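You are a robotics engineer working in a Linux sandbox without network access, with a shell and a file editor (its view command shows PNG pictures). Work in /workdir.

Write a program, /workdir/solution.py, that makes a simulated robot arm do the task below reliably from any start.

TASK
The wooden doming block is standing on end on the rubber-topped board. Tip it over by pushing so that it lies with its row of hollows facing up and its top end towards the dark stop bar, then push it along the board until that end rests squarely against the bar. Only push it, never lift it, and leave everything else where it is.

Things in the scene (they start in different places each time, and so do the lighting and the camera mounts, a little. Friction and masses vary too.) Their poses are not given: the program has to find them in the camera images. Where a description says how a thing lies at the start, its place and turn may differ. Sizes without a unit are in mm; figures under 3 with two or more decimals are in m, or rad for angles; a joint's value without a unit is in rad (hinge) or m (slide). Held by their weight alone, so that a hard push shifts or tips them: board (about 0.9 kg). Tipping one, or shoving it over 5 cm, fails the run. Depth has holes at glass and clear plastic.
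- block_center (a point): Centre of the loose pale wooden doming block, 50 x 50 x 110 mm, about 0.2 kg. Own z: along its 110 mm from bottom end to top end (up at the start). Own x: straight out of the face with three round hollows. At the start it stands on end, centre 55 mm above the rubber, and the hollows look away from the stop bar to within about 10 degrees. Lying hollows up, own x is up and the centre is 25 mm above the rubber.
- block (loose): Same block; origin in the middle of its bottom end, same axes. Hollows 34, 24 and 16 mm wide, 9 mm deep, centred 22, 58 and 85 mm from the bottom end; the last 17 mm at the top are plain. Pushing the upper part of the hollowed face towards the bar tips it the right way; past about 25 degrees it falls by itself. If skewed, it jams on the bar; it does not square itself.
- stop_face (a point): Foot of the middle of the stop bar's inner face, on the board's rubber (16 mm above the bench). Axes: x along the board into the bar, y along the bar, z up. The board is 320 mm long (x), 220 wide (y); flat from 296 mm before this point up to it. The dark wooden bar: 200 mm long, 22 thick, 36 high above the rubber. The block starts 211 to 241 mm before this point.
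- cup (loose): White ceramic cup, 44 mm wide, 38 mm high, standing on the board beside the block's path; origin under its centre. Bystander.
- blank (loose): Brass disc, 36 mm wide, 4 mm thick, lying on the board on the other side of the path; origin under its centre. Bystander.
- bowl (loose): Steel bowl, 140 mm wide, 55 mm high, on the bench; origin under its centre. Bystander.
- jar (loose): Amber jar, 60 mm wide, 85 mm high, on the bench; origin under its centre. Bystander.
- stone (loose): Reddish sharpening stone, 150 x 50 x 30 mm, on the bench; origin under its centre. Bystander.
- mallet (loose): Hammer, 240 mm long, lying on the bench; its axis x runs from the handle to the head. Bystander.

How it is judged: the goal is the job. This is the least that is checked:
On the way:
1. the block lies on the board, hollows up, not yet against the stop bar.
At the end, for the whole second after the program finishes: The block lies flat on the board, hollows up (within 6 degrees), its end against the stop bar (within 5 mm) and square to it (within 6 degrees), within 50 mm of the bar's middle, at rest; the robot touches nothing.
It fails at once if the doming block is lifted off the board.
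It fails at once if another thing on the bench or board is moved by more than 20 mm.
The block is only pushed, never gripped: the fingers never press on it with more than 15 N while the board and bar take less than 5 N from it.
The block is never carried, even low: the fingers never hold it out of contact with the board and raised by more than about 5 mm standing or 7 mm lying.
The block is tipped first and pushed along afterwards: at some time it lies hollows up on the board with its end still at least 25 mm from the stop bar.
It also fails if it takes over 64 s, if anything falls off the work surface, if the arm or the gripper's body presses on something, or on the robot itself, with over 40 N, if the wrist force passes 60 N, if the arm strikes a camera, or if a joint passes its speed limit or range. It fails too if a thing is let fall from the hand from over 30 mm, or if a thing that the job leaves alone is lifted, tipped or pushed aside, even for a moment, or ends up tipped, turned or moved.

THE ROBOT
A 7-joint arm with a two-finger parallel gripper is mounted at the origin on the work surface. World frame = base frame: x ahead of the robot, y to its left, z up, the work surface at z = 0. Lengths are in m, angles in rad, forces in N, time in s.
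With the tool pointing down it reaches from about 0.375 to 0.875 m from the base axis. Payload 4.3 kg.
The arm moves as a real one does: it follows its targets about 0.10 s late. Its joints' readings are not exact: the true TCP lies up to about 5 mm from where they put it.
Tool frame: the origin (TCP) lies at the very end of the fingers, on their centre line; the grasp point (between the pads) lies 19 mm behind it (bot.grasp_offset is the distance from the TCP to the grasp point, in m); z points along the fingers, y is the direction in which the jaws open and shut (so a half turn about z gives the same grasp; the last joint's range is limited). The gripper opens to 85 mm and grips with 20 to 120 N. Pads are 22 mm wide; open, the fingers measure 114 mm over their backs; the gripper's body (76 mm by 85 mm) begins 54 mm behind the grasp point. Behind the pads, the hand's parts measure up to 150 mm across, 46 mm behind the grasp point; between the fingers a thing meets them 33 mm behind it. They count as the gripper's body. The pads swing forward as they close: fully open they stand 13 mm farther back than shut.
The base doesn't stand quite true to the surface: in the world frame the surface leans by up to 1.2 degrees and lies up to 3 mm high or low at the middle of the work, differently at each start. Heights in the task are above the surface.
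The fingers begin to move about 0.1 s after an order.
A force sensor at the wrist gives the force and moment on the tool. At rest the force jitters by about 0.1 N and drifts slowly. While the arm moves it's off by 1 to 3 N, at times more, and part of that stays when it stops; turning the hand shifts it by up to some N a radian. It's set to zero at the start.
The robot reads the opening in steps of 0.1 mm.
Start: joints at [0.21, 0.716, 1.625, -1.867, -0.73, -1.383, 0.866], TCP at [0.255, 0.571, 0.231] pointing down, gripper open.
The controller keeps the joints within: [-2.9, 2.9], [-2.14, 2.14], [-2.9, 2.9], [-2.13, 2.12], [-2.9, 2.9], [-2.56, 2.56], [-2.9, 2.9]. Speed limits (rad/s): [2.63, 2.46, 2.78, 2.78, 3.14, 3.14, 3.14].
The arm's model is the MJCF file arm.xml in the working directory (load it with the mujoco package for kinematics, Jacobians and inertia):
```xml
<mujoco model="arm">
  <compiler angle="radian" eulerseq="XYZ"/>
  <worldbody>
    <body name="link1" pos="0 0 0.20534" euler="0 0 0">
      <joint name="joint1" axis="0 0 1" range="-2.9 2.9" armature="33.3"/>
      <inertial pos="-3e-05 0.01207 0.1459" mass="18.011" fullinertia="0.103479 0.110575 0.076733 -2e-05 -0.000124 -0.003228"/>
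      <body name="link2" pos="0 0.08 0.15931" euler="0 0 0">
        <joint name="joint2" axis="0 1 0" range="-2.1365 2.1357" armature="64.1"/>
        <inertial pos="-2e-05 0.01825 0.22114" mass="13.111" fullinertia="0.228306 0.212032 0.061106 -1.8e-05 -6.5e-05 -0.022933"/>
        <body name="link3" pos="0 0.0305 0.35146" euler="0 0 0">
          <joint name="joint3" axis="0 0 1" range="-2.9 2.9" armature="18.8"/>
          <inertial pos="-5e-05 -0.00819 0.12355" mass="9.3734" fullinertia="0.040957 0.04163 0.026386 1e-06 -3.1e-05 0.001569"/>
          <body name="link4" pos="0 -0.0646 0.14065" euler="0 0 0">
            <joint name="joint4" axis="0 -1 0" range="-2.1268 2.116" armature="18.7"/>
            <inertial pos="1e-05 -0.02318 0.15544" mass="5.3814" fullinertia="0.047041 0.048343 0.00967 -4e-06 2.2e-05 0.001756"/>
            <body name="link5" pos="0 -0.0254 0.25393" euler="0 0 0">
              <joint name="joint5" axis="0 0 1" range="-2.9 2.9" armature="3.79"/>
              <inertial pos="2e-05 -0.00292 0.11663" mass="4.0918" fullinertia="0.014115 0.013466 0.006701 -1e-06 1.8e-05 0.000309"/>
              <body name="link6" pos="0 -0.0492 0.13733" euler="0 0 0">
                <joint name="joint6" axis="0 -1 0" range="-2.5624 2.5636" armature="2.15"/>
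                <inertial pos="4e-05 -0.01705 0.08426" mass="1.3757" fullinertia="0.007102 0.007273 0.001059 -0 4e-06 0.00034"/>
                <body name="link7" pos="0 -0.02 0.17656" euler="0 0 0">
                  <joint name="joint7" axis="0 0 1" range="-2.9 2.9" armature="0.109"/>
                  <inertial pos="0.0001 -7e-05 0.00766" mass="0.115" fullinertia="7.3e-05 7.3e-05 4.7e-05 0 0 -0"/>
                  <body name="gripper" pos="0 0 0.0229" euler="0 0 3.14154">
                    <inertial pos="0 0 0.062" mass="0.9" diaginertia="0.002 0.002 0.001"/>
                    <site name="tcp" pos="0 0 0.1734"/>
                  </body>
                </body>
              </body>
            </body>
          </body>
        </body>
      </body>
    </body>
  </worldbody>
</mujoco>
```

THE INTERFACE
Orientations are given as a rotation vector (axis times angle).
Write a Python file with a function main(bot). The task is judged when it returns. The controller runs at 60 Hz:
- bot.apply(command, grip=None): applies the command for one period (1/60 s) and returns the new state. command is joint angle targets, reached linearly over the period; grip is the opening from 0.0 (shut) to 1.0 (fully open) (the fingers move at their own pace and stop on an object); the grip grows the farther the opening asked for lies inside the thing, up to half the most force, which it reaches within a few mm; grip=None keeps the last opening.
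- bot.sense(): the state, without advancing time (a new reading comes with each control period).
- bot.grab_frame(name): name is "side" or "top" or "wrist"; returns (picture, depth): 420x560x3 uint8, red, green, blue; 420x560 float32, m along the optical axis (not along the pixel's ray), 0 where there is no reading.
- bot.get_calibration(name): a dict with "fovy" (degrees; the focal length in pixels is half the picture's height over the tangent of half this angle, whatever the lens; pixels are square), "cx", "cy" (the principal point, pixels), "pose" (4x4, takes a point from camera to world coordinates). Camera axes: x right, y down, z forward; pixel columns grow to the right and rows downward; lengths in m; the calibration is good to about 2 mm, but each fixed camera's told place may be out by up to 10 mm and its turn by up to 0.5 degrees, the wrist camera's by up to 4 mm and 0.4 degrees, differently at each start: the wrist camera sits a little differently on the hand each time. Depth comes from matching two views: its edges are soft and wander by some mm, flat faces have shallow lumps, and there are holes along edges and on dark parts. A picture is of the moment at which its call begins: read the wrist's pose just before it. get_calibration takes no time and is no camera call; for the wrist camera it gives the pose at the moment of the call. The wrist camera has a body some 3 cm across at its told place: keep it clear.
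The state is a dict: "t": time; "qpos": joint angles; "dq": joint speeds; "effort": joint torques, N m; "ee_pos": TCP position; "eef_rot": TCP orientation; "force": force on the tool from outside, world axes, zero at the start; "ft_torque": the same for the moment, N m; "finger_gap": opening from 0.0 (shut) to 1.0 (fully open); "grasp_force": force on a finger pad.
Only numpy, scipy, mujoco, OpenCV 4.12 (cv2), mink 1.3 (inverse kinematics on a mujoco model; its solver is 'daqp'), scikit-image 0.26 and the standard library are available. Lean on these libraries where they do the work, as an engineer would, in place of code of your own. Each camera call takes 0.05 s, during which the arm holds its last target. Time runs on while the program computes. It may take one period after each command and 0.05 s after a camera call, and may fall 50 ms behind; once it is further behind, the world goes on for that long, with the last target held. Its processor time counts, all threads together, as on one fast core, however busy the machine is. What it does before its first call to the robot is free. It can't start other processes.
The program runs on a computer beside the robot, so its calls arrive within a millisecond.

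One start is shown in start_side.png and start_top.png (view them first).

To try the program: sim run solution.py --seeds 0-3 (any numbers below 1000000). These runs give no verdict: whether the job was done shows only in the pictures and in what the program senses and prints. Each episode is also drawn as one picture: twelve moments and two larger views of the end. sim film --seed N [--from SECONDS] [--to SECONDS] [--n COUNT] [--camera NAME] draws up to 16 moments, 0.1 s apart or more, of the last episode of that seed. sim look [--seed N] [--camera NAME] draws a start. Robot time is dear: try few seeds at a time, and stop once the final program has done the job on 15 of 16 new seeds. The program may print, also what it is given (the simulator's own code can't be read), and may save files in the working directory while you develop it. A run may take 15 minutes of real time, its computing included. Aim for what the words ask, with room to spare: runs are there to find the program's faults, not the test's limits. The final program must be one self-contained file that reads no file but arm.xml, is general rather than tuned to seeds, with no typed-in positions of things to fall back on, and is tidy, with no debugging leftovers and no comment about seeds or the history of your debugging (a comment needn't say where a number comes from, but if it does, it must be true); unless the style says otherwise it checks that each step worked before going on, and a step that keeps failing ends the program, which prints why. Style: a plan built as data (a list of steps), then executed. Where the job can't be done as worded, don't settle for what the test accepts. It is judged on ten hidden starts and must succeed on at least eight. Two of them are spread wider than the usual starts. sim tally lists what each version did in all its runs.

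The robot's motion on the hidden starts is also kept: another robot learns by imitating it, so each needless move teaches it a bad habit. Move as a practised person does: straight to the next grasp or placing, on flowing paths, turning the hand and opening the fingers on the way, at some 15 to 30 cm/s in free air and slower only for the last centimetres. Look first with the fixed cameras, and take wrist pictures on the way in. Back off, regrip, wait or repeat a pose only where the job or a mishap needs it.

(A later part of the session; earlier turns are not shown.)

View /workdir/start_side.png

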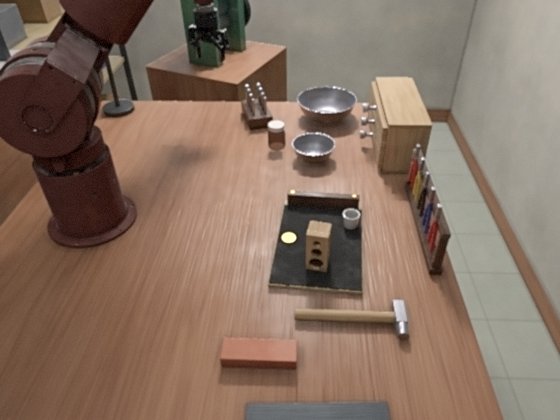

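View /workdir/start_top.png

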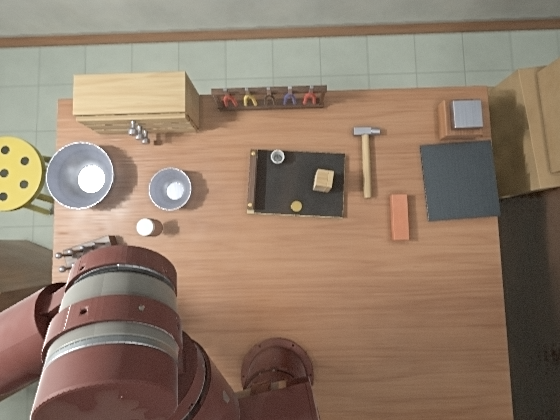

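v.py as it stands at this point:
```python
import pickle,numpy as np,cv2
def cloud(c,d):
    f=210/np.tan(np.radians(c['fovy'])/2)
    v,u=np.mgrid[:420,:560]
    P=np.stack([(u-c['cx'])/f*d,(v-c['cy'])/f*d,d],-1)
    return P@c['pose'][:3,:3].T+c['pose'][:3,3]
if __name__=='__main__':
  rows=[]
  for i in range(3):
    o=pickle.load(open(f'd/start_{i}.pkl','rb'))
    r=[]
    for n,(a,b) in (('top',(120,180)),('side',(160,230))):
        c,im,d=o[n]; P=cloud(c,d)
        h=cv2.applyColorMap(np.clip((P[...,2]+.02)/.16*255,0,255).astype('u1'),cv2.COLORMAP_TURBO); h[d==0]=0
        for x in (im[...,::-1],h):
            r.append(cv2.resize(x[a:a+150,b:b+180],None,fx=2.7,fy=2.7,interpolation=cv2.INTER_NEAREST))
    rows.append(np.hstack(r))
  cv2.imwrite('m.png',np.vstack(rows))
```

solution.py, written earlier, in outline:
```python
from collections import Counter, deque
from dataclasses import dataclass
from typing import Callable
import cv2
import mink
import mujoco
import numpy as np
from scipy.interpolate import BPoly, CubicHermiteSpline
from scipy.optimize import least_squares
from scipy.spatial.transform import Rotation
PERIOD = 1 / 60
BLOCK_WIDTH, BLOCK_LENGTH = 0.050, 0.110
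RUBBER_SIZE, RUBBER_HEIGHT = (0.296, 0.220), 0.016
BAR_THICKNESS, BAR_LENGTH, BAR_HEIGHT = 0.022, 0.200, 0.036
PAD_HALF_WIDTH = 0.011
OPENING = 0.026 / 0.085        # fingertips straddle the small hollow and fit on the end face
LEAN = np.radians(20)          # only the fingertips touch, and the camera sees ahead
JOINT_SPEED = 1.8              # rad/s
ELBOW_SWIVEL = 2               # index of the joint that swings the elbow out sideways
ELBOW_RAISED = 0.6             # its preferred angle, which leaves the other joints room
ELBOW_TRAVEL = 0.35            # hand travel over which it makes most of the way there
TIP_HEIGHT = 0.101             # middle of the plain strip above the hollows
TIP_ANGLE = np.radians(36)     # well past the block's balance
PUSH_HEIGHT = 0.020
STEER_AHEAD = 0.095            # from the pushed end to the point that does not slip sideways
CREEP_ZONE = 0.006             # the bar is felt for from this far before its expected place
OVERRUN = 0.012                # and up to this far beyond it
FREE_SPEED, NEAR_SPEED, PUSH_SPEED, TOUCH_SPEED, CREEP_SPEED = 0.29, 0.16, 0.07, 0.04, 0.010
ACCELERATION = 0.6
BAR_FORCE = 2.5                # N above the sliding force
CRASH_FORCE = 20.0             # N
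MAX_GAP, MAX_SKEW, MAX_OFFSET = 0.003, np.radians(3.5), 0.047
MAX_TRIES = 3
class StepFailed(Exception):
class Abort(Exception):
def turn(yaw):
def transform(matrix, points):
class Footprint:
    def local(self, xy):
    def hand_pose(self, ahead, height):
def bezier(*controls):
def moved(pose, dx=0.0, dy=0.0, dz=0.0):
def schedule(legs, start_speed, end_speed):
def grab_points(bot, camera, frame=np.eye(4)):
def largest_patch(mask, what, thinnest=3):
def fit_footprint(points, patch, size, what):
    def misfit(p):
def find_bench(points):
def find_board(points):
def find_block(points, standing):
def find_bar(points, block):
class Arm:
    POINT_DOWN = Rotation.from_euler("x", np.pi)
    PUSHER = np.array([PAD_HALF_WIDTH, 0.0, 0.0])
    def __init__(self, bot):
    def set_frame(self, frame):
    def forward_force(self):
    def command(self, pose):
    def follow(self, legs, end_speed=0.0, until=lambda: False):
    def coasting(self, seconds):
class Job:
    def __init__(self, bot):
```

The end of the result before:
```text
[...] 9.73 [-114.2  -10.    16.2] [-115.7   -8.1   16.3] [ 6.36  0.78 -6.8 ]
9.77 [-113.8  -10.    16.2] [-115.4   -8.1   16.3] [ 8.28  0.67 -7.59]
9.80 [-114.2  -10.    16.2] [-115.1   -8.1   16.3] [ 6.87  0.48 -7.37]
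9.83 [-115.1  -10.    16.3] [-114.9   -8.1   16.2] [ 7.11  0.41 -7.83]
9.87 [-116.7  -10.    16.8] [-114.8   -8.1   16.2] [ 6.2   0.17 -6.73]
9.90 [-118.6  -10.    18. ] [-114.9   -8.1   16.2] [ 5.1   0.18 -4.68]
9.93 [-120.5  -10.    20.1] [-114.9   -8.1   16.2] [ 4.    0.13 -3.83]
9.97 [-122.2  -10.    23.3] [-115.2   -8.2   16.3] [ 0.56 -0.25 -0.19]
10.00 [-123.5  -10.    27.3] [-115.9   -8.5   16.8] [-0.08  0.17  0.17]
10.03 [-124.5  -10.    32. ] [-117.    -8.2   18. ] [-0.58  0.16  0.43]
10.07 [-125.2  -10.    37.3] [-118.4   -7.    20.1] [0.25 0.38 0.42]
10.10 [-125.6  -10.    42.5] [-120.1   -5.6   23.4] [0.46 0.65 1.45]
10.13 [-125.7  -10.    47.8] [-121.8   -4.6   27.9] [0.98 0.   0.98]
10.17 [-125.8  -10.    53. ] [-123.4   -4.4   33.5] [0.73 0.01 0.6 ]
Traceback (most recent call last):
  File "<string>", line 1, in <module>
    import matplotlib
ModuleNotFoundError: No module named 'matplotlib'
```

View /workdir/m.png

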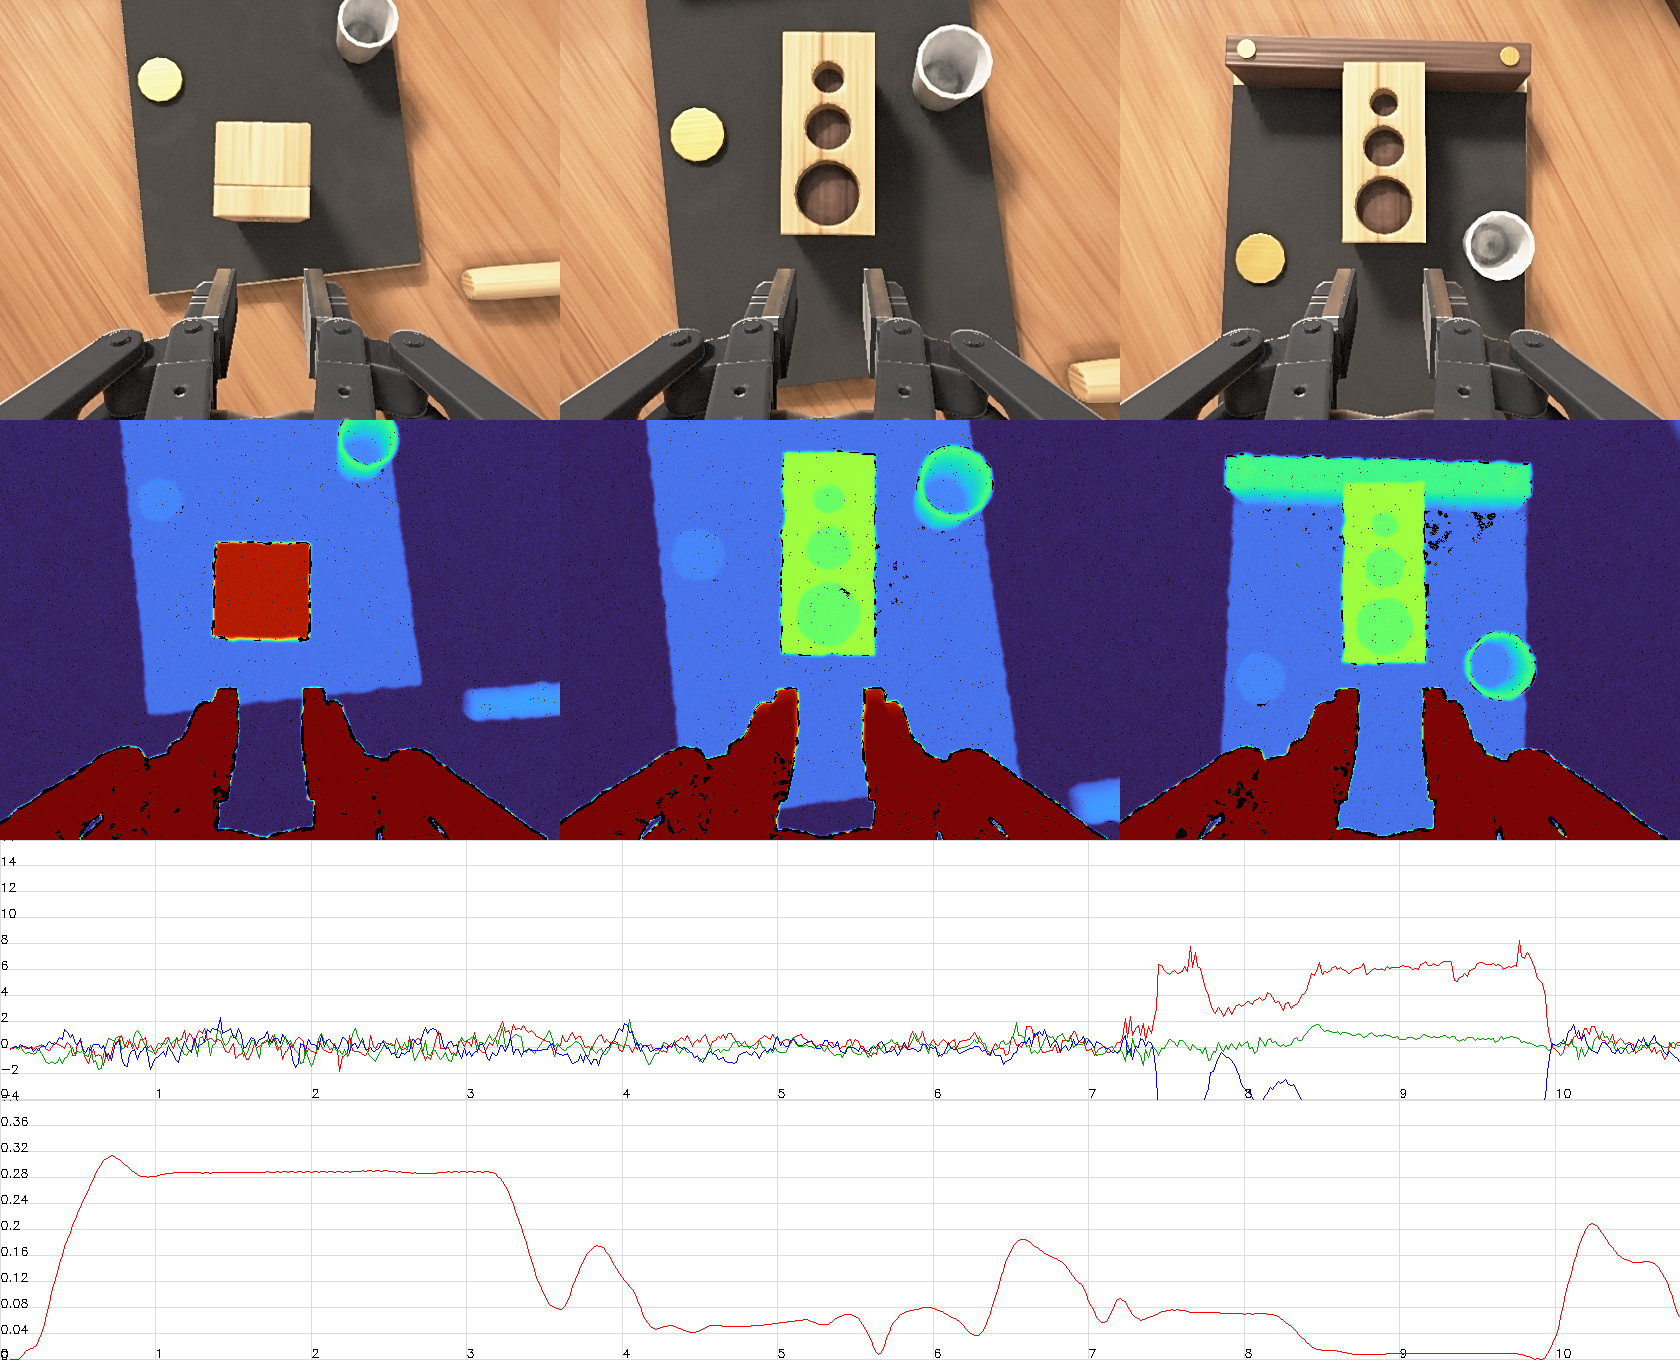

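```bash
cd /workdir; python show.py d/run_23693550.pkl 6.9 8.5; sim film --seed 2 --from 7 --to 10 --n 12 --camera wrist
```

```text
6.93 [-212.1    5.3   16.2] [-223.4   10.    13.3] [0.53 0.26 0.39]
6.97 [-210.8    5.    16.2] [-219.9   10.7   11.7] [0.5  0.33 0.87]
7.00 [-209.5    4.8   16.2] [-216.6   11.3   11.1] [-0.18  0.64  0.67]
7.03 [-208.2    4.6   16.2] [-213.9   11.7   11.2] [-0.55 -0.15  0.05]
7.07 [-206.9    4.2   16.2] [-211.8   11.9   11.6] [-0.03 -0.47  0.36]
7.10 [-205.7    3.6   16.2] [-210.    11.4   12.3] [ 0.1  -0.42  0.  ]
7.13 [-204.3    2.9   16.2] [-208.6   10.4   13.2] [-0.32  0.06 -0.12]
7.17 [-202.9    2.2   16.2] [-207.2    8.5   14.3] [ 0.01 -0.21 -0.24]
7.20 [-201.3    1.5   16.2] [-205.9    5.9   15.4] [ 0.39 -0.18 -0.09]
7.23 [-199.7    0.8   16.2] [-204.6    3.3   16.3] [ 2.29 -1.01  0.99]
7.27 [-1.979e+02  1.000e-01  1.620e+01] [-203.4    1.1   17.4] [ 2.42 -0.55 -0.07]
7.30 [-196.1   -0.7   16.2] [-202.1   -0.7   18.3] [ 1.48 -0.04  0.08]
7.33 [-194.1   -1.4   16.2] [-200.7   -2.1   18.9] [ 0.94 -0.56  0.74]
7.37 [-191.9   -2.2   16.2] [-199.    -3.2   19.2] [ 0.58 -0.1   0.08]
7.40 [-189.7   -3.    16.2] [-197.1   -4.2   19.3] [1.12 0.01 0.34]
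7.43 [-187.5   -3.7   16.2] [-194.9   -4.9   19. ] [ 3.07 -0.17 -2.08]
7.47 [-185.3   -4.4   16.2] [-192.6   -5.4   18.6] [ 6.33 -0.07 -6.41]
7.50 [-183.1   -5.1   16.2] [-190.2   -5.7   18.1] [ 5.82  0.29 -6.05]
7.53 [-180.8   -5.7   16.2] [-187.7   -5.9   17.6] [ 5.82  0.59 -6.01]
7.57 [-178.6   -6.3   16.2] [-185.2   -6.2   17.2] [ 5.71  0.14 -6.23]
7.60 [-176.3   -6.8   16.2] [-182.7   -6.6   16.8] [ 5.85  0.56 -6.61]
7.63 [-174.    -7.3   16.2] [-180.2   -7.    16.6] [ 5.87  0.12 -6.13]
7.67 [-171.8   -7.8   16.2] [-177.8   -7.5   16.5] [ 6.21  0.24 -6.98]
7.70 [-169.5   -8.2   16.2] [-175.4   -8.    16.5] [ 6.26 -0.14 -6.41]
7.73 [-167.2   -8.6   16.2] [-173.1   -8.5   16.5] [ 5.41 -0.41 -4.96]
7.77 [-164.9   -8.9   16.2] [-170.7   -9.    16.6] [ 4.01 -0.98 -3.15]
7.80 [-162.6   -9.3   16.2] [-168.3   -9.4   16.7] [ 2.8  -0.31 -1.82]
7.83 [-160.3   -9.6   16.2] [-165.9   -9.7   16.7] [ 3.12  0.42 -0.73]
7.87 [-158.    -9.8   16.2] [-163.5  -10.    16.7] [ 2.43 -0.24 -0.53]
7.90 [-155.7  -10.    16.2] [-161.1  -10.2   16.7] [ 3.09 -0.14 -0.75]
7.93 [-153.4  -10.2   16.2] [-158.7  -10.3   16.7] [ 2.92  0.05 -1.28]
7.97 [-151.1  -10.4   16.2] [-156.3  -10.4   16.6] [ 3.34  0.45 -2.19]
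8.00 [-148.7  -10.5   16.2] [-154.   -10.5   16.6] [ 3.35  0.38 -3.14]
8.03 [-146.4  -10.6   16.2] [-151.6  -10.6   16.6] [ 3.54 -0.01 -3.3 ]
8.07 [-144.1  -10.6   16.2] [-149.3  -10.6   16.6] [ 3.68 -0.4  -4.28]
8.10 [-141.8  -10.6   16.2] [-146.9  -10.7   16.6] [ 3.92  0.77 -4.51]
8.13 [-139.7  -10.6   16.2] [-144.5  -10.8   16.6] [ 3.81  0.13 -3.64]
8.17 [-137.8  -10.6   16.2] [-142.2  -10.8   16.6] [ 4.13  0.73 -3.  ]
8.20 [-136.1  -10.5   16.2] [-139.9  -10.8   16.6] [ 3.47  0.52 -2.85]
8.23 [-134.5  -10.5   16.2] [-137.7  -10.7   16.6] [ 3.34  0.14 -2.75]
8.27 [-133.1  -10.4   16.2] [-135.6  -10.6   16.6] [ 3.44  0.08 -2.39]
8.30 [-131.9  -10.4   16.2] [-133.8  -10.4   16.6] [ 3.    0.23 -2.87]
8.33 [-130.7  -10.3   16.2] [-132.2  -10.2   16.5] [ 3.34  0.77 -3.23]
8.37 [-129.7  -10.2   16.2] [-130.9  -10.    16.5] [ 4.07  0.59 -4.02]
8.40 [-128.7  -10.2   16.2] [-129.9   -9.8   16.5] [ 4.45  1.09 -4.95]
8.43 [-127.9  -10.1   16.2] [-129.1   -9.7   16.4] [ 5.74  1.58 -6.12]
8.47 [-127.2  -10.1   16.2] [-128.6   -9.6   16.4] [ 6.1   1.81 -6.76]
picture: /workdir/pics/part_0_2.png
```

```bash
cd /workdir; cat > idn.py <<'E'
import pickle,sys,numpy as np,cv2,mujoco
from scipy import signal,optimize
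np.set_printoptions(precision=3,suppress=True,linewidth=160)
o=pickle.load(open(sys.argv[1],'rb'))
t=np.array([s['t'] for _,s in o['log']]);U=np.array([u for u,_ in o['log']]);Q=np.array([s['qpos'] for _,s in o['log']])
print('gaps',[(round(t[i],2),round(d,3)) for i,d in enumerate(np.diff(t)) if d>.02])
k=np.round(t*60).astype(int);k-=k[0]; idx=np.searchsorted(k,np.arange(k[-1]+1),side='right')-1
U=U[idx];T=np.arange(len(U))/60
m=mujoco.MjModel.from_xml_path('arm.xml');d=mujoco.MjData(m);d.qpos[:]=Q[400];mujoco.mj_forward(m,d);M=np.zeros((7,7));mujoco.mj_fullM(m,M,d.qM) if hasattr(d,'qM') else None;print(M)
ims=[]
for j in range(7):
    def sim(p):
        w,z,dl,b=p[:4]
        u=np.interp(T-dl,T,U[:,j]-U[0,j])
        return signal.lsim(([b*w*w,w*w],[1,2*z*w,w*w]),u,T)[1][k]+U[0,j]+p[4]
    r=optimize.least_squares(lambda p:sim(p)-Q[:,j],[10,.5,.02,0,0],x_scale=[10,1,.1,.1,.01])
    print(j,r.x,'lag',2*r.x[1]/r.x[0]+r.x[2]-r.x[3],'rms mrad',r.fun.std()*1e3)
    e=Q[:,j]-np.interp(T[k]-.09,T,U[:,j])
    im=np.full((180,1600,3),255,'u1')
    for y,c in((e*4000,(0,0,255)),(r.fun*4000,(255,0,0)),(np.gradient(U[:,j])[k]*60*100,(0,150,0)),(0*e,(0,0,0))): cv2.polylines(im,[np.c_[t/t[-1]*1600,90-y].astype('i4')],False,c)
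    ims.append(im)
cv2.imwrite('m.png',np.vstack(ims))
E
python idn.py d/run_23693550.pkl
```

View /workdir/m.png

View /workdir/pics/part_0_2.png

```text
gaps [(np.float64(3.45), np.float64(0.067)), (np.float64(6.17), np.float64(0.067))]
Traceback (most recent call last):
  File "/workdir/idn.py", line 9, in <module>
    m=mujoco.MjModel.from_xml_path('arm.xml');d=mujoco.MjData(m);d.qpos[:]=Q[400];mujoco.mj_forward(m,d);M=np.zeros((7,7));mujoco.mj_fullM(m,M,d.qM) if hasattr(d,'qM') else None;print(M)
                                                                                                                           ~~~~~~~~~~~~~~~^^^^^^^^^^
TypeError: mj_fullM(): incompatible function arguments. The following argument types are supported:
    1. (m: mujoco._structs.MjModel, d: mujoco._structs.MjData, dst: typing.Annotated[numpy.typing.NDArray[numpy.float64], "[m, n]", "flags.writeable", "flags.c_contiguous"]) -> None

Invoked with: <mujoco._structs.MjModel object at 0x7fd3b797d530>, array([[0., 0., 0., 0., 0., 0., 0.],
       [0., 0., 0., 0., 0., 0., 0.],
       [0., 0., 0., 0., 0., 0., 0.],
       [0., 0., 0., 0., 0., 0., 0.],
       [0., 0., 0., 0., 0., 0., 0.],
       [0., 0., 0., 0., 0., 0., 0.],
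       [0., 0., 0., 0., 0., 0., 0.]]), array([37.329, 69.644, -0.729, 20.019, -0.178,  1.623, 20.17 ,  0.222, -0.656, -0.183,  3.823, -0.093,  0.054,  0.049,  0.08 ,  2.235, -0.024,  0.217,  0.051,
       -0.08 , -0.002,  0.11 , -0.   ,  0.001,  0.   , -0.001,  0.   , -0.001])
```

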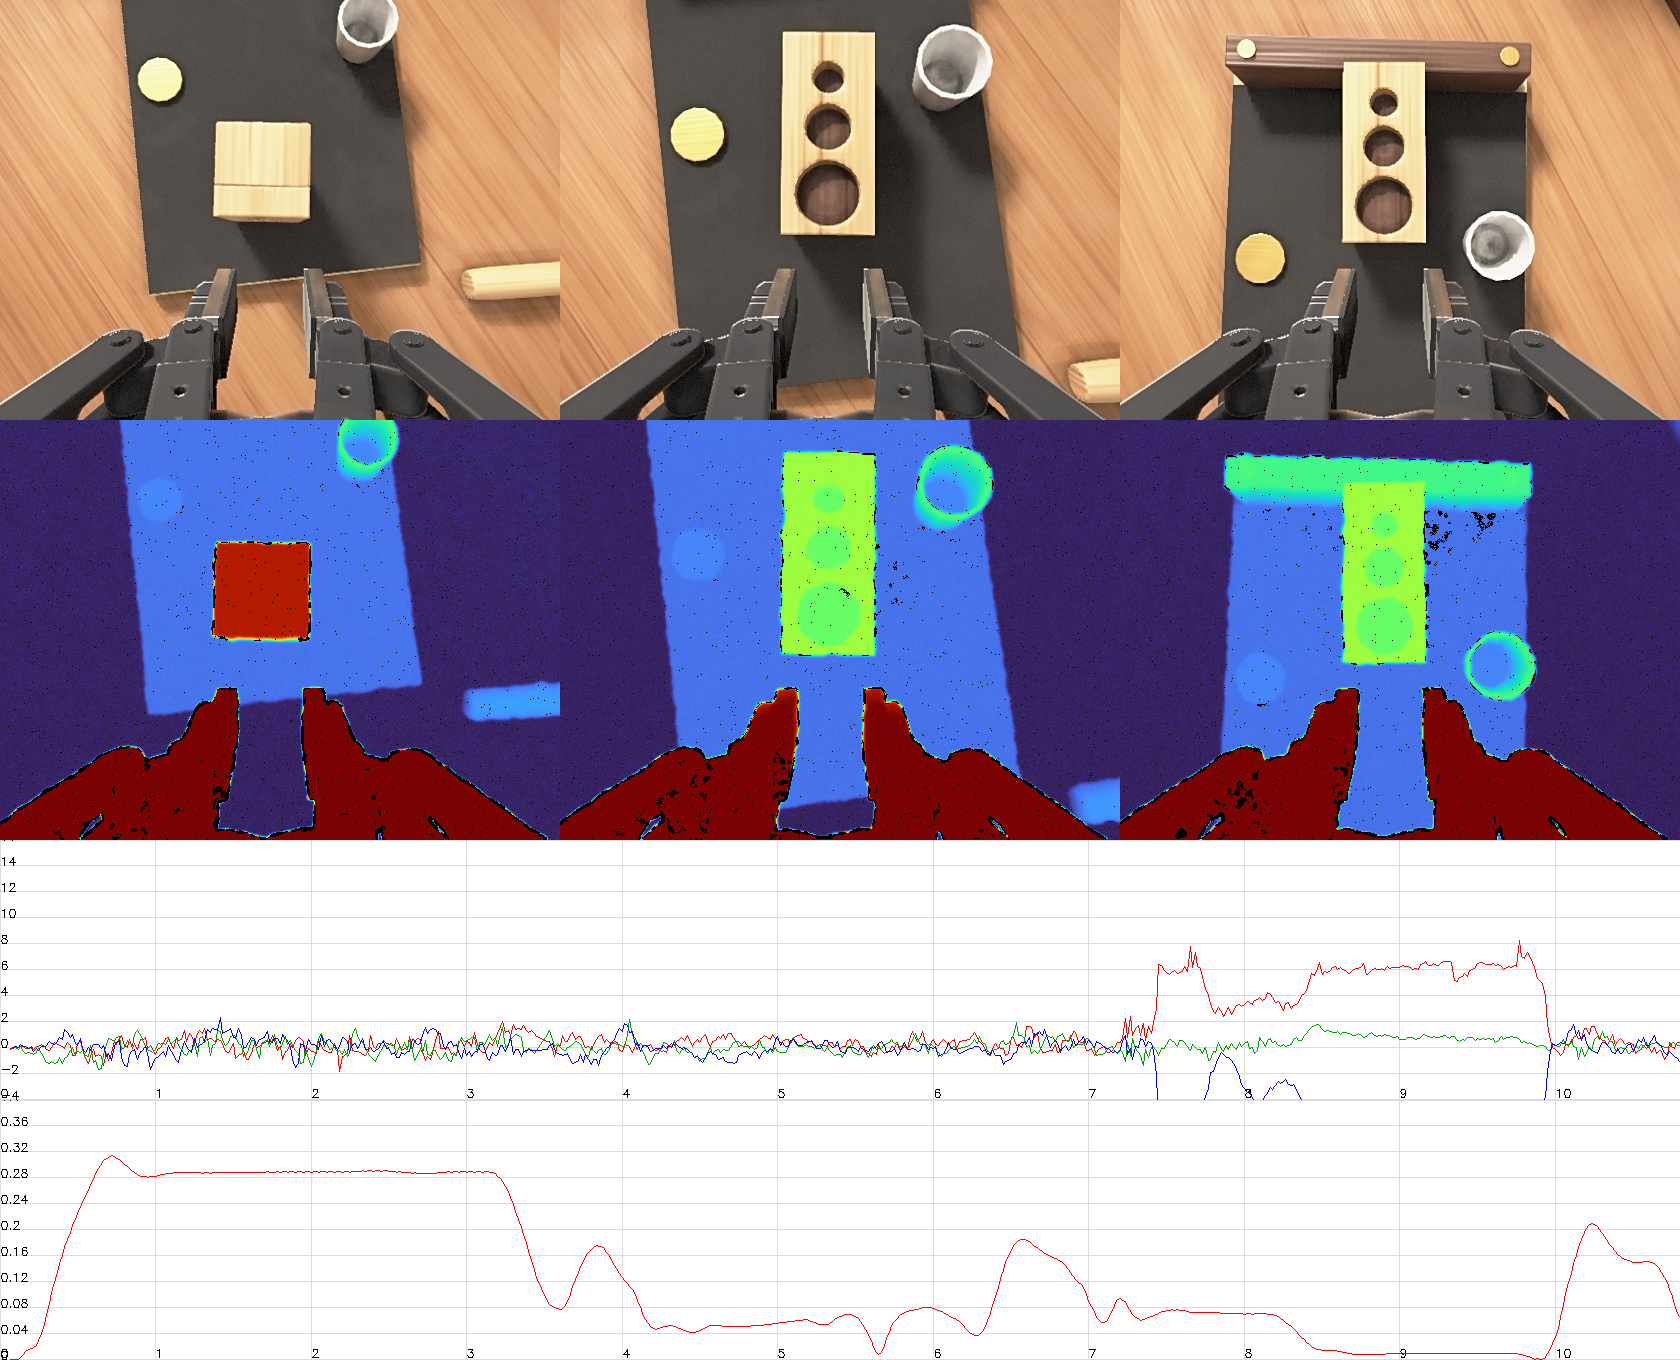

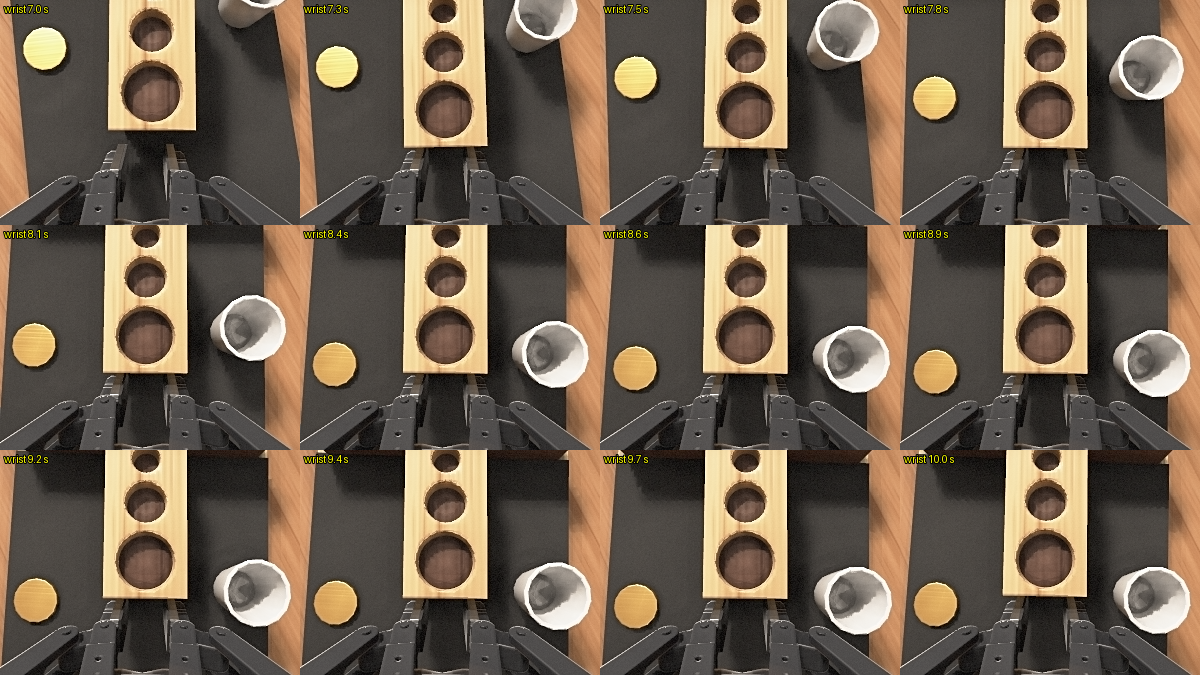

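```bash
cd /workdir; sed -i '/^m=mujoco/d' idn.py; python idn.py d/run_23693550.pkl
```

View /workdir/m.png

```text
gaps [(np.float64(3.45), np.float64(0.067)), (np.float64(6.17), np.float64(0.067))]
0 [11.735  0.52  -0.018 -0.025  0.   ] lag 0.09551580053082873 rms mrad 1.3105248624381343
1 [11.496  0.498 -0.058 -0.065 -0.001] lag 0.09353722307975205 rms mrad 2.1526886124164912
2 [13.347  0.597 -0.054 -0.055  0.   ] lag 0.09067458377841729 rms mrad 0.7404587122424541
3 [ 9.899  0.652 -0.12  -0.095  0.   ] lag 0.10630497334112764 rms mrad 2.2556468379733383
4 [18.371  0.702 -0.034 -0.054  0.   ] lag 0.09640385972526111 rms mrad 1.327972385642565
5 [29.691  0.725  0.043 -0.001 -0.   ] lag 0.09226413578522753 rms mrad 2.773856981884893
6 [ 7.084  1.485  0.041  0.369 -0.   ] lag 0.09108768443450682 rms mrad 0.9496789577850631
  self.num, self.den = normalize(*system)
```

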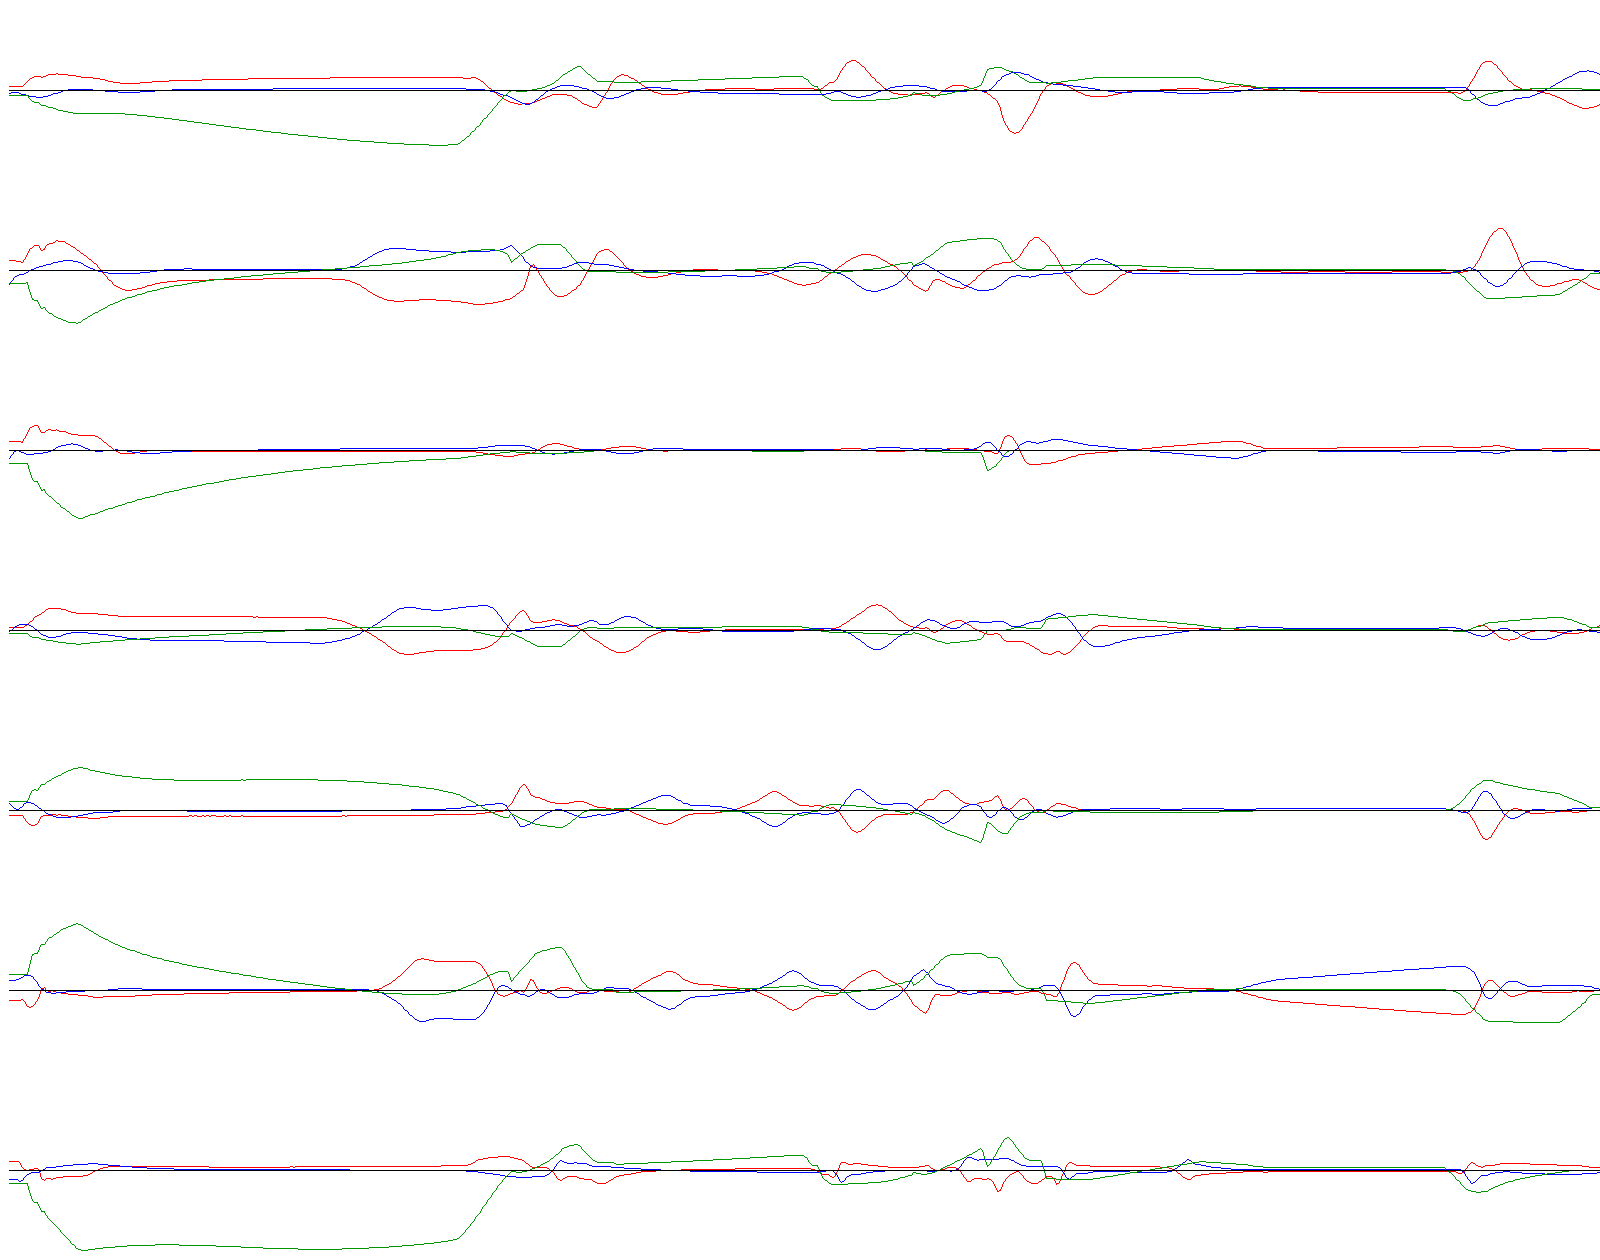

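```bash
cd /workdir; cat > idn2.py <<'E'
import pickle,sys,numpy as np,cv2
from scipy import signal,optimize
from multiprocessing import Pool
np.set_printoptions(precision=3,suppress=True,linewidth=160)
o=pickle.load(open(sys.argv[1],'rb'))
t=np.array([s['t'] for _,s in o['log']]);U=np.array([u for u,_ in o['log']]);Q=np.array([s['qpos'] for _,s in o['log']])
k=np.round(t*60).astype(int);k-=k[0]; idx=np.searchsorted(k,np.arange(k[-1]+1),side='right')-1
U=U[idx];T=np.arange(len(U))/60; n=3;dt=1/60/n;TT=np.arange(len(U)*n)*dt
def sim(P,j):
    w,z,dl,al,f,ki,d2,im,leak=P
    q=np.full(len(w),U[0,j]);v=0*q;I=0*q;out=[]
    r=np.interp(TT[:,None]-dl,T,U[:,j]);r2=np.interp(TT[:,None]-d2,T,U[:,j]);rd=np.gradient(r,dt,axis=0)*al
    kp=w*w;kd=2*z*w;fd=f*kp*dt
    for i in range(len(TT)):
        if i%n==0: out.append(q)
        I=np.clip(I+(ki*(r2[i]-q)-leak*I)*dt,-im,im)
        v=v+dt*(kp*(r[i]-q+I)+kd*rd[i])
        v=(v-np.clip(v,-fd,fd))/(1+kd*dt); q=q+v*dt
    return np.array(out)[k]
def fit(j):
    r=optimize.differential_evolution(lambda P:np.sqrt(((sim(P,j)-Q[:,j:j+1])**2).mean(0)),[(6,50),(.2,2),(0,.11),(0,1),(0,.015),(0,15),(0,.14),(0,.03),(0,2)],vectorized=True,updating='deferred',popsize=20,maxiter=200,polish=False,seed=0)
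    return r.x,r.fun
R=Pool(4).map(fit,range(7));ims=[]
for j,(x,f) in enumerate(R):
    print(j,x,f*1e3)
    e=Q[:,j]-np.interp(T[k]-.095,T,U[:,j]);res=sim(x[:,None],j)[:,0]-Q[:,j]
    im=np.full((180,1600,3),255,'u1')
    for y,c in((e*6000,(0,0,255)),(res*6000,(255,0,0)),(np.gradient(U[:,j])[k]*60*100,(0,150,0)),(0*e,(0,0,0))): cv2.polylines(im,[np.c_[t/t[-1]*1600,90-y].astype('i4')],False,c)
    ims.append(im)
cv2.imwrite('m.png',np.vstack(ims))
E
time python idn2.py d/run_23693550.pkl
```

View /workdir/m.png

```text
0 [13.02   0.764  0.068  0.751  0.003  4.678  0.092  0.004  0.035] 0.6044959701039081
1 [17.302  0.977  0.092  0.786  0.003  6.497  0.083  0.021  1.813] 2.3463793913108564
2 [17.169  0.461  0.048  0.173  0.003  3.943  0.085  0.003  0.189] 0.40741622979194436
3 [14.444  0.337  0.047  0.366  0.004  1.454  0.104  0.019  0.028] 1.5934001726132676
4 [28.934  0.588  0.048  0.003  0.004  5.345  0.095  0.01   0.024] 0.42858892316149466
5 [20.476  0.752  0.049  0.584  0.005 14.389  0.092  0.003  0.875] 1.8634194014557772
6 [49.301  1.332  0.039  0.137  0.002  3.444  0.091  0.007  0.039] 0.5117211898763188

real	0m12.248s
user	0m31.271s
sys	0m1.783s
```

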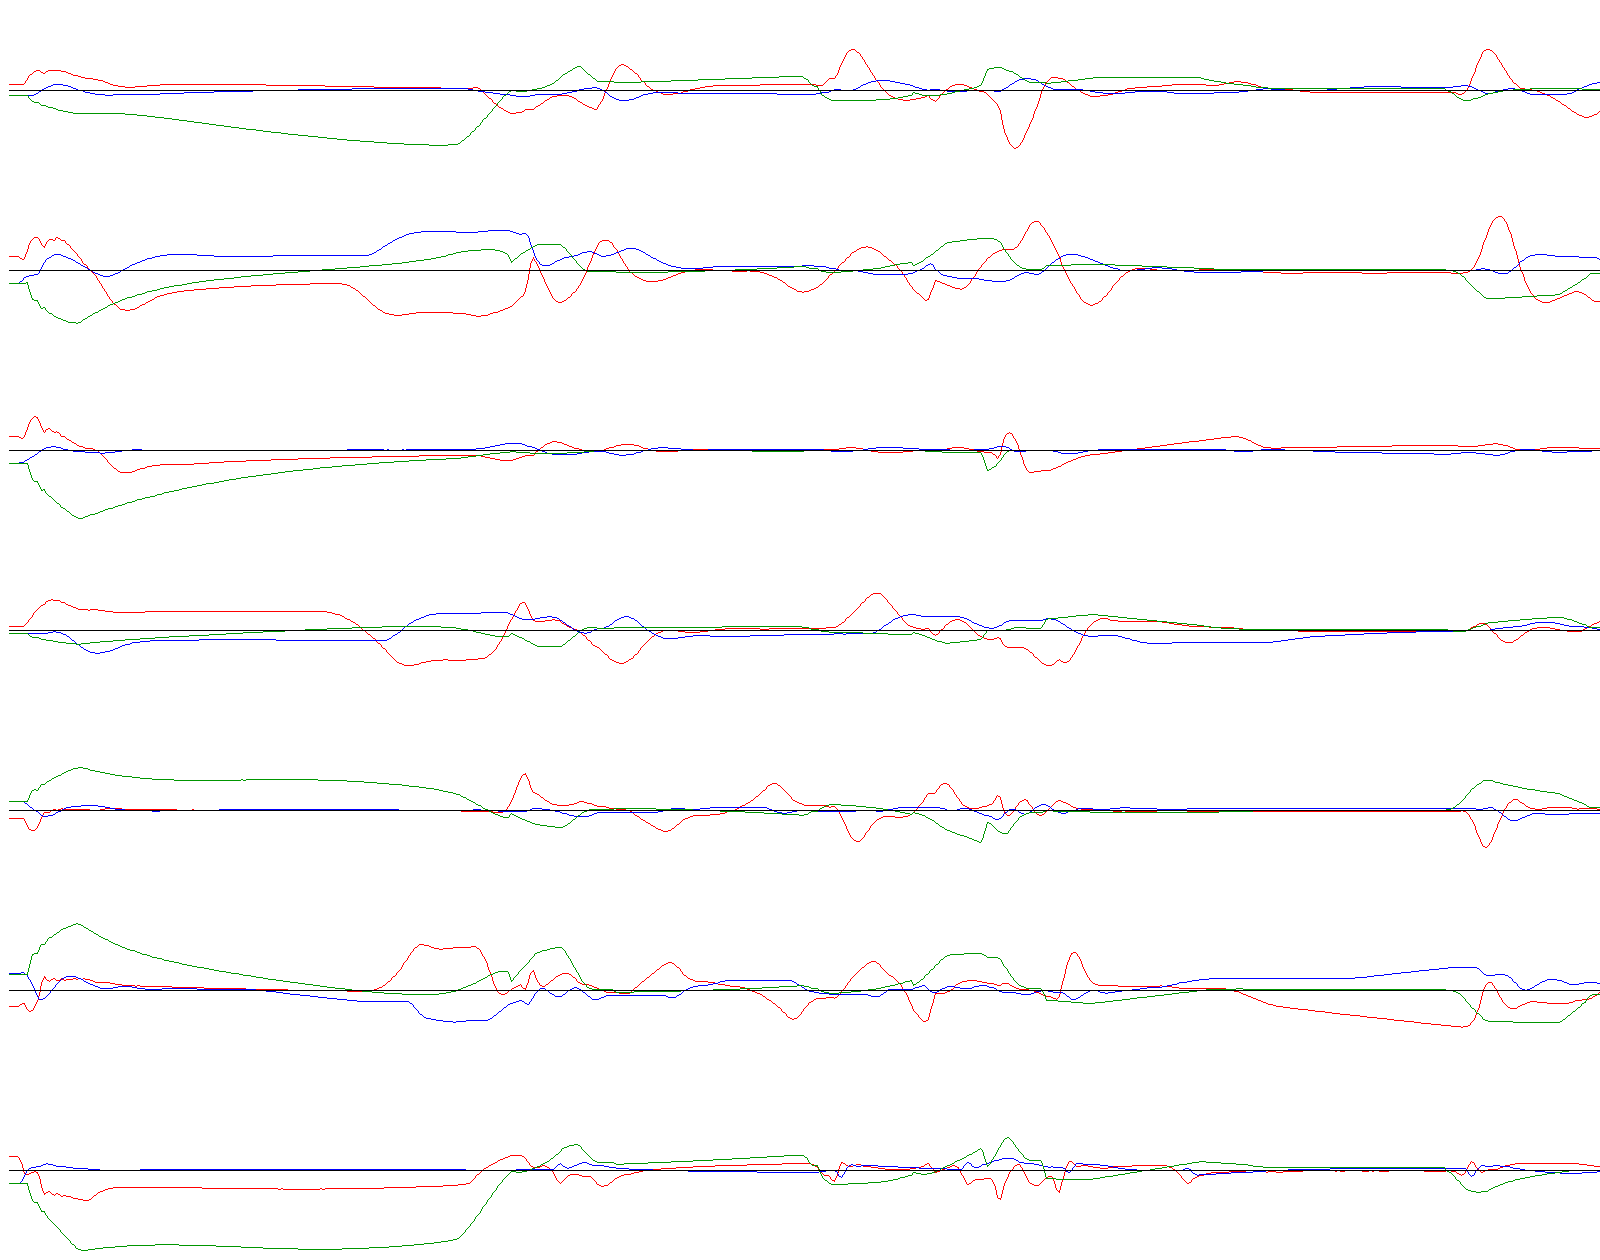

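```bash
cd /workdir; python - <<'E'
s=open('idn2.py').read()
s=s.replace("w,z,dl,al,f,ki,d2,im,leak=P","w,z,dl,al,f,ki,d2,im,thr=P\n    sp=np.interp(TT-.05,T,abs(np.gradient(U,axis=0)).max(1)*60);gate=(sp[:,None]<thr)*ki")
s=s.replace("(ki*(r2[i]-q)-leak*I)","gate[i]*(r2[i]-q)").replace("(0,2)],vec","(.1,.8)],vec").replace("**2).mean(0)","**2)[(t<8.3)|(t>10)].mean(0)").replace("maxiter=200","maxiter=300")
s+="\npickle.dump(np.array([x for x,f in R]),open('d/model.pkl','wb'))\n"
open('idn2.py','w').write(s)
E
python idn2.py d/run_23693550.pkl
python - <<'E'
import pickle,numpy as np,sys
sys.path.insert(0,'/workdir')
from v import cloud
import solution as S
from scipy.spatial.transform import Rotation as R
np.set_printoptions(precision=1,suppress=True)
o=pickle.load(open('/workdir/d/run_23693550.pkl','rb'))
ts=np.array([s['t'] for _,s in o['log']])
for n,t,c,im,d in o['fr'][1:]:
    s=o['log'][np.argmin(abs(ts-t))][1]; Rm=R.from_rotvec(s['eef_rot']).as_matrix()
    P=(cloud(c,d)[d>0]-s['ee_pos'])@Rm*1000
    print(t,s['t'],'cam',(c['pose'][:3,3]-s['ee_pos'])@Rm*1000,s['finger_gap']*85)
    for sg in(1,-1):
        k=(P[:,1]*sg>0)&(P[:,1]*sg<35)&(abs(P[:,0])<25)&(P[:,2]>-30)&(P[:,2]<12)
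        for z in range(-30,8,4):
            kk=k&(P[:,2]>z)&(P[:,2]<z+4)
            if kk.sum()>3 and t<4: print(sg,z,kk.sum(),np.percentile(P[kk,0],[10,50,90]),np.percentile(P[kk,1],[2,50,98]))
E
```

```text
0 [12.088  0.919  0.068  0.83   0.005 10.452  0.089  0.006  0.411] 0.5349768372304252
1 [12.975  0.637  0.073  0.799  0.002  3.896  0.092  0.014  0.5  ] 0.9838105101798141
2 [16.683  0.485  0.044  0.168  0.004  6.837  0.067  0.024  0.253] 0.4193518019727676
3 [16.375  0.441  0.051  0.245  0.004  4.176  0.085  0.013  0.318] 0.1967327341784041
4 [31.249  0.697  0.05   0.026  0.004  4.212  0.072  0.003  0.755] 0.44891870211471274
5 [42.697  0.858  0.051  0.021  0.004  3.56   0.055  0.003  0.641] 0.7278250208805289
6 [49.807  1.845  0.054  0.513  0.002  5.072  0.071  0.002  0.253] 0.3889398097115169
3.45 3.45 cam [  74.1    4.  -142.4] 25.98969555035129
1 -30 297 [-4.   4.9  8.3] [14.  18.4 28.3]
1 -26 288 [-1.8  4.5  8.2] [14.  19.4 29.3]
1 -22 228 [-0.5  4.9  8. ] [13.9 19.1 27.6]
1 -18 228 [-2.9  4.6  8. ] [14.  18.9 28.4]
1 -14 188 [-1.8  4.5  8.1] [14.1 19.2 27.9]
1 -10 155 [-4.4  7.4  8.4] [14.2 17.8 27.1]
1 -6 66 [-10.4   5.4   8.2] [14.5 17.5 28.7]
1 -2 22 [-8.1  0.3  6. ] [15.  20.9 30.3]
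1 2 29 [-8.2  1.7  4.8] [14.6 15.4 30. ]
1 6 11 [-11.6  -3.7   3.3] [15.2 23.5 33.1]
-1 -30 346 [-5.4  5.4  8.3] [-25.6 -15.  -11.5]
-1 -26 285 [-4.8  5.1  8.4] [-24.8 -14.8 -11.4]
-1 -22 265 [-3.7  4.5  8.3] [-25.3 -15.8 -11.5]
-1 -18 265 [-5.2  4.5  8.3] [-26.4 -15.  -11.5]
-1 -14 231 [-2.4  5.7  8.5] [-27.4 -15.7 -11.5]
-1 -10 143 [-3.9  6.8  8.5] [-25.3 -14.  -11.6]
-1 -6 56 [-8.5  4.7  8.1] [-26.2 -15.  -11.8]
-1 -2 46 [-8.5  0.9  5.7] [-28.8 -14.3 -12. ]
-1 2 18 [-16.   -1.2   4.1] [-34.3 -13.4 -12.3]
-1 6 10 [-21.2  -4.    2.6] [-22.9 -13.4 -12.9]
6.1667 6.1667 cam [  74.1    4.  -142.4] 25.98969555035129
10.8 10.8 cam [  74.1    4.  -142.4] 25.98969555035129
```

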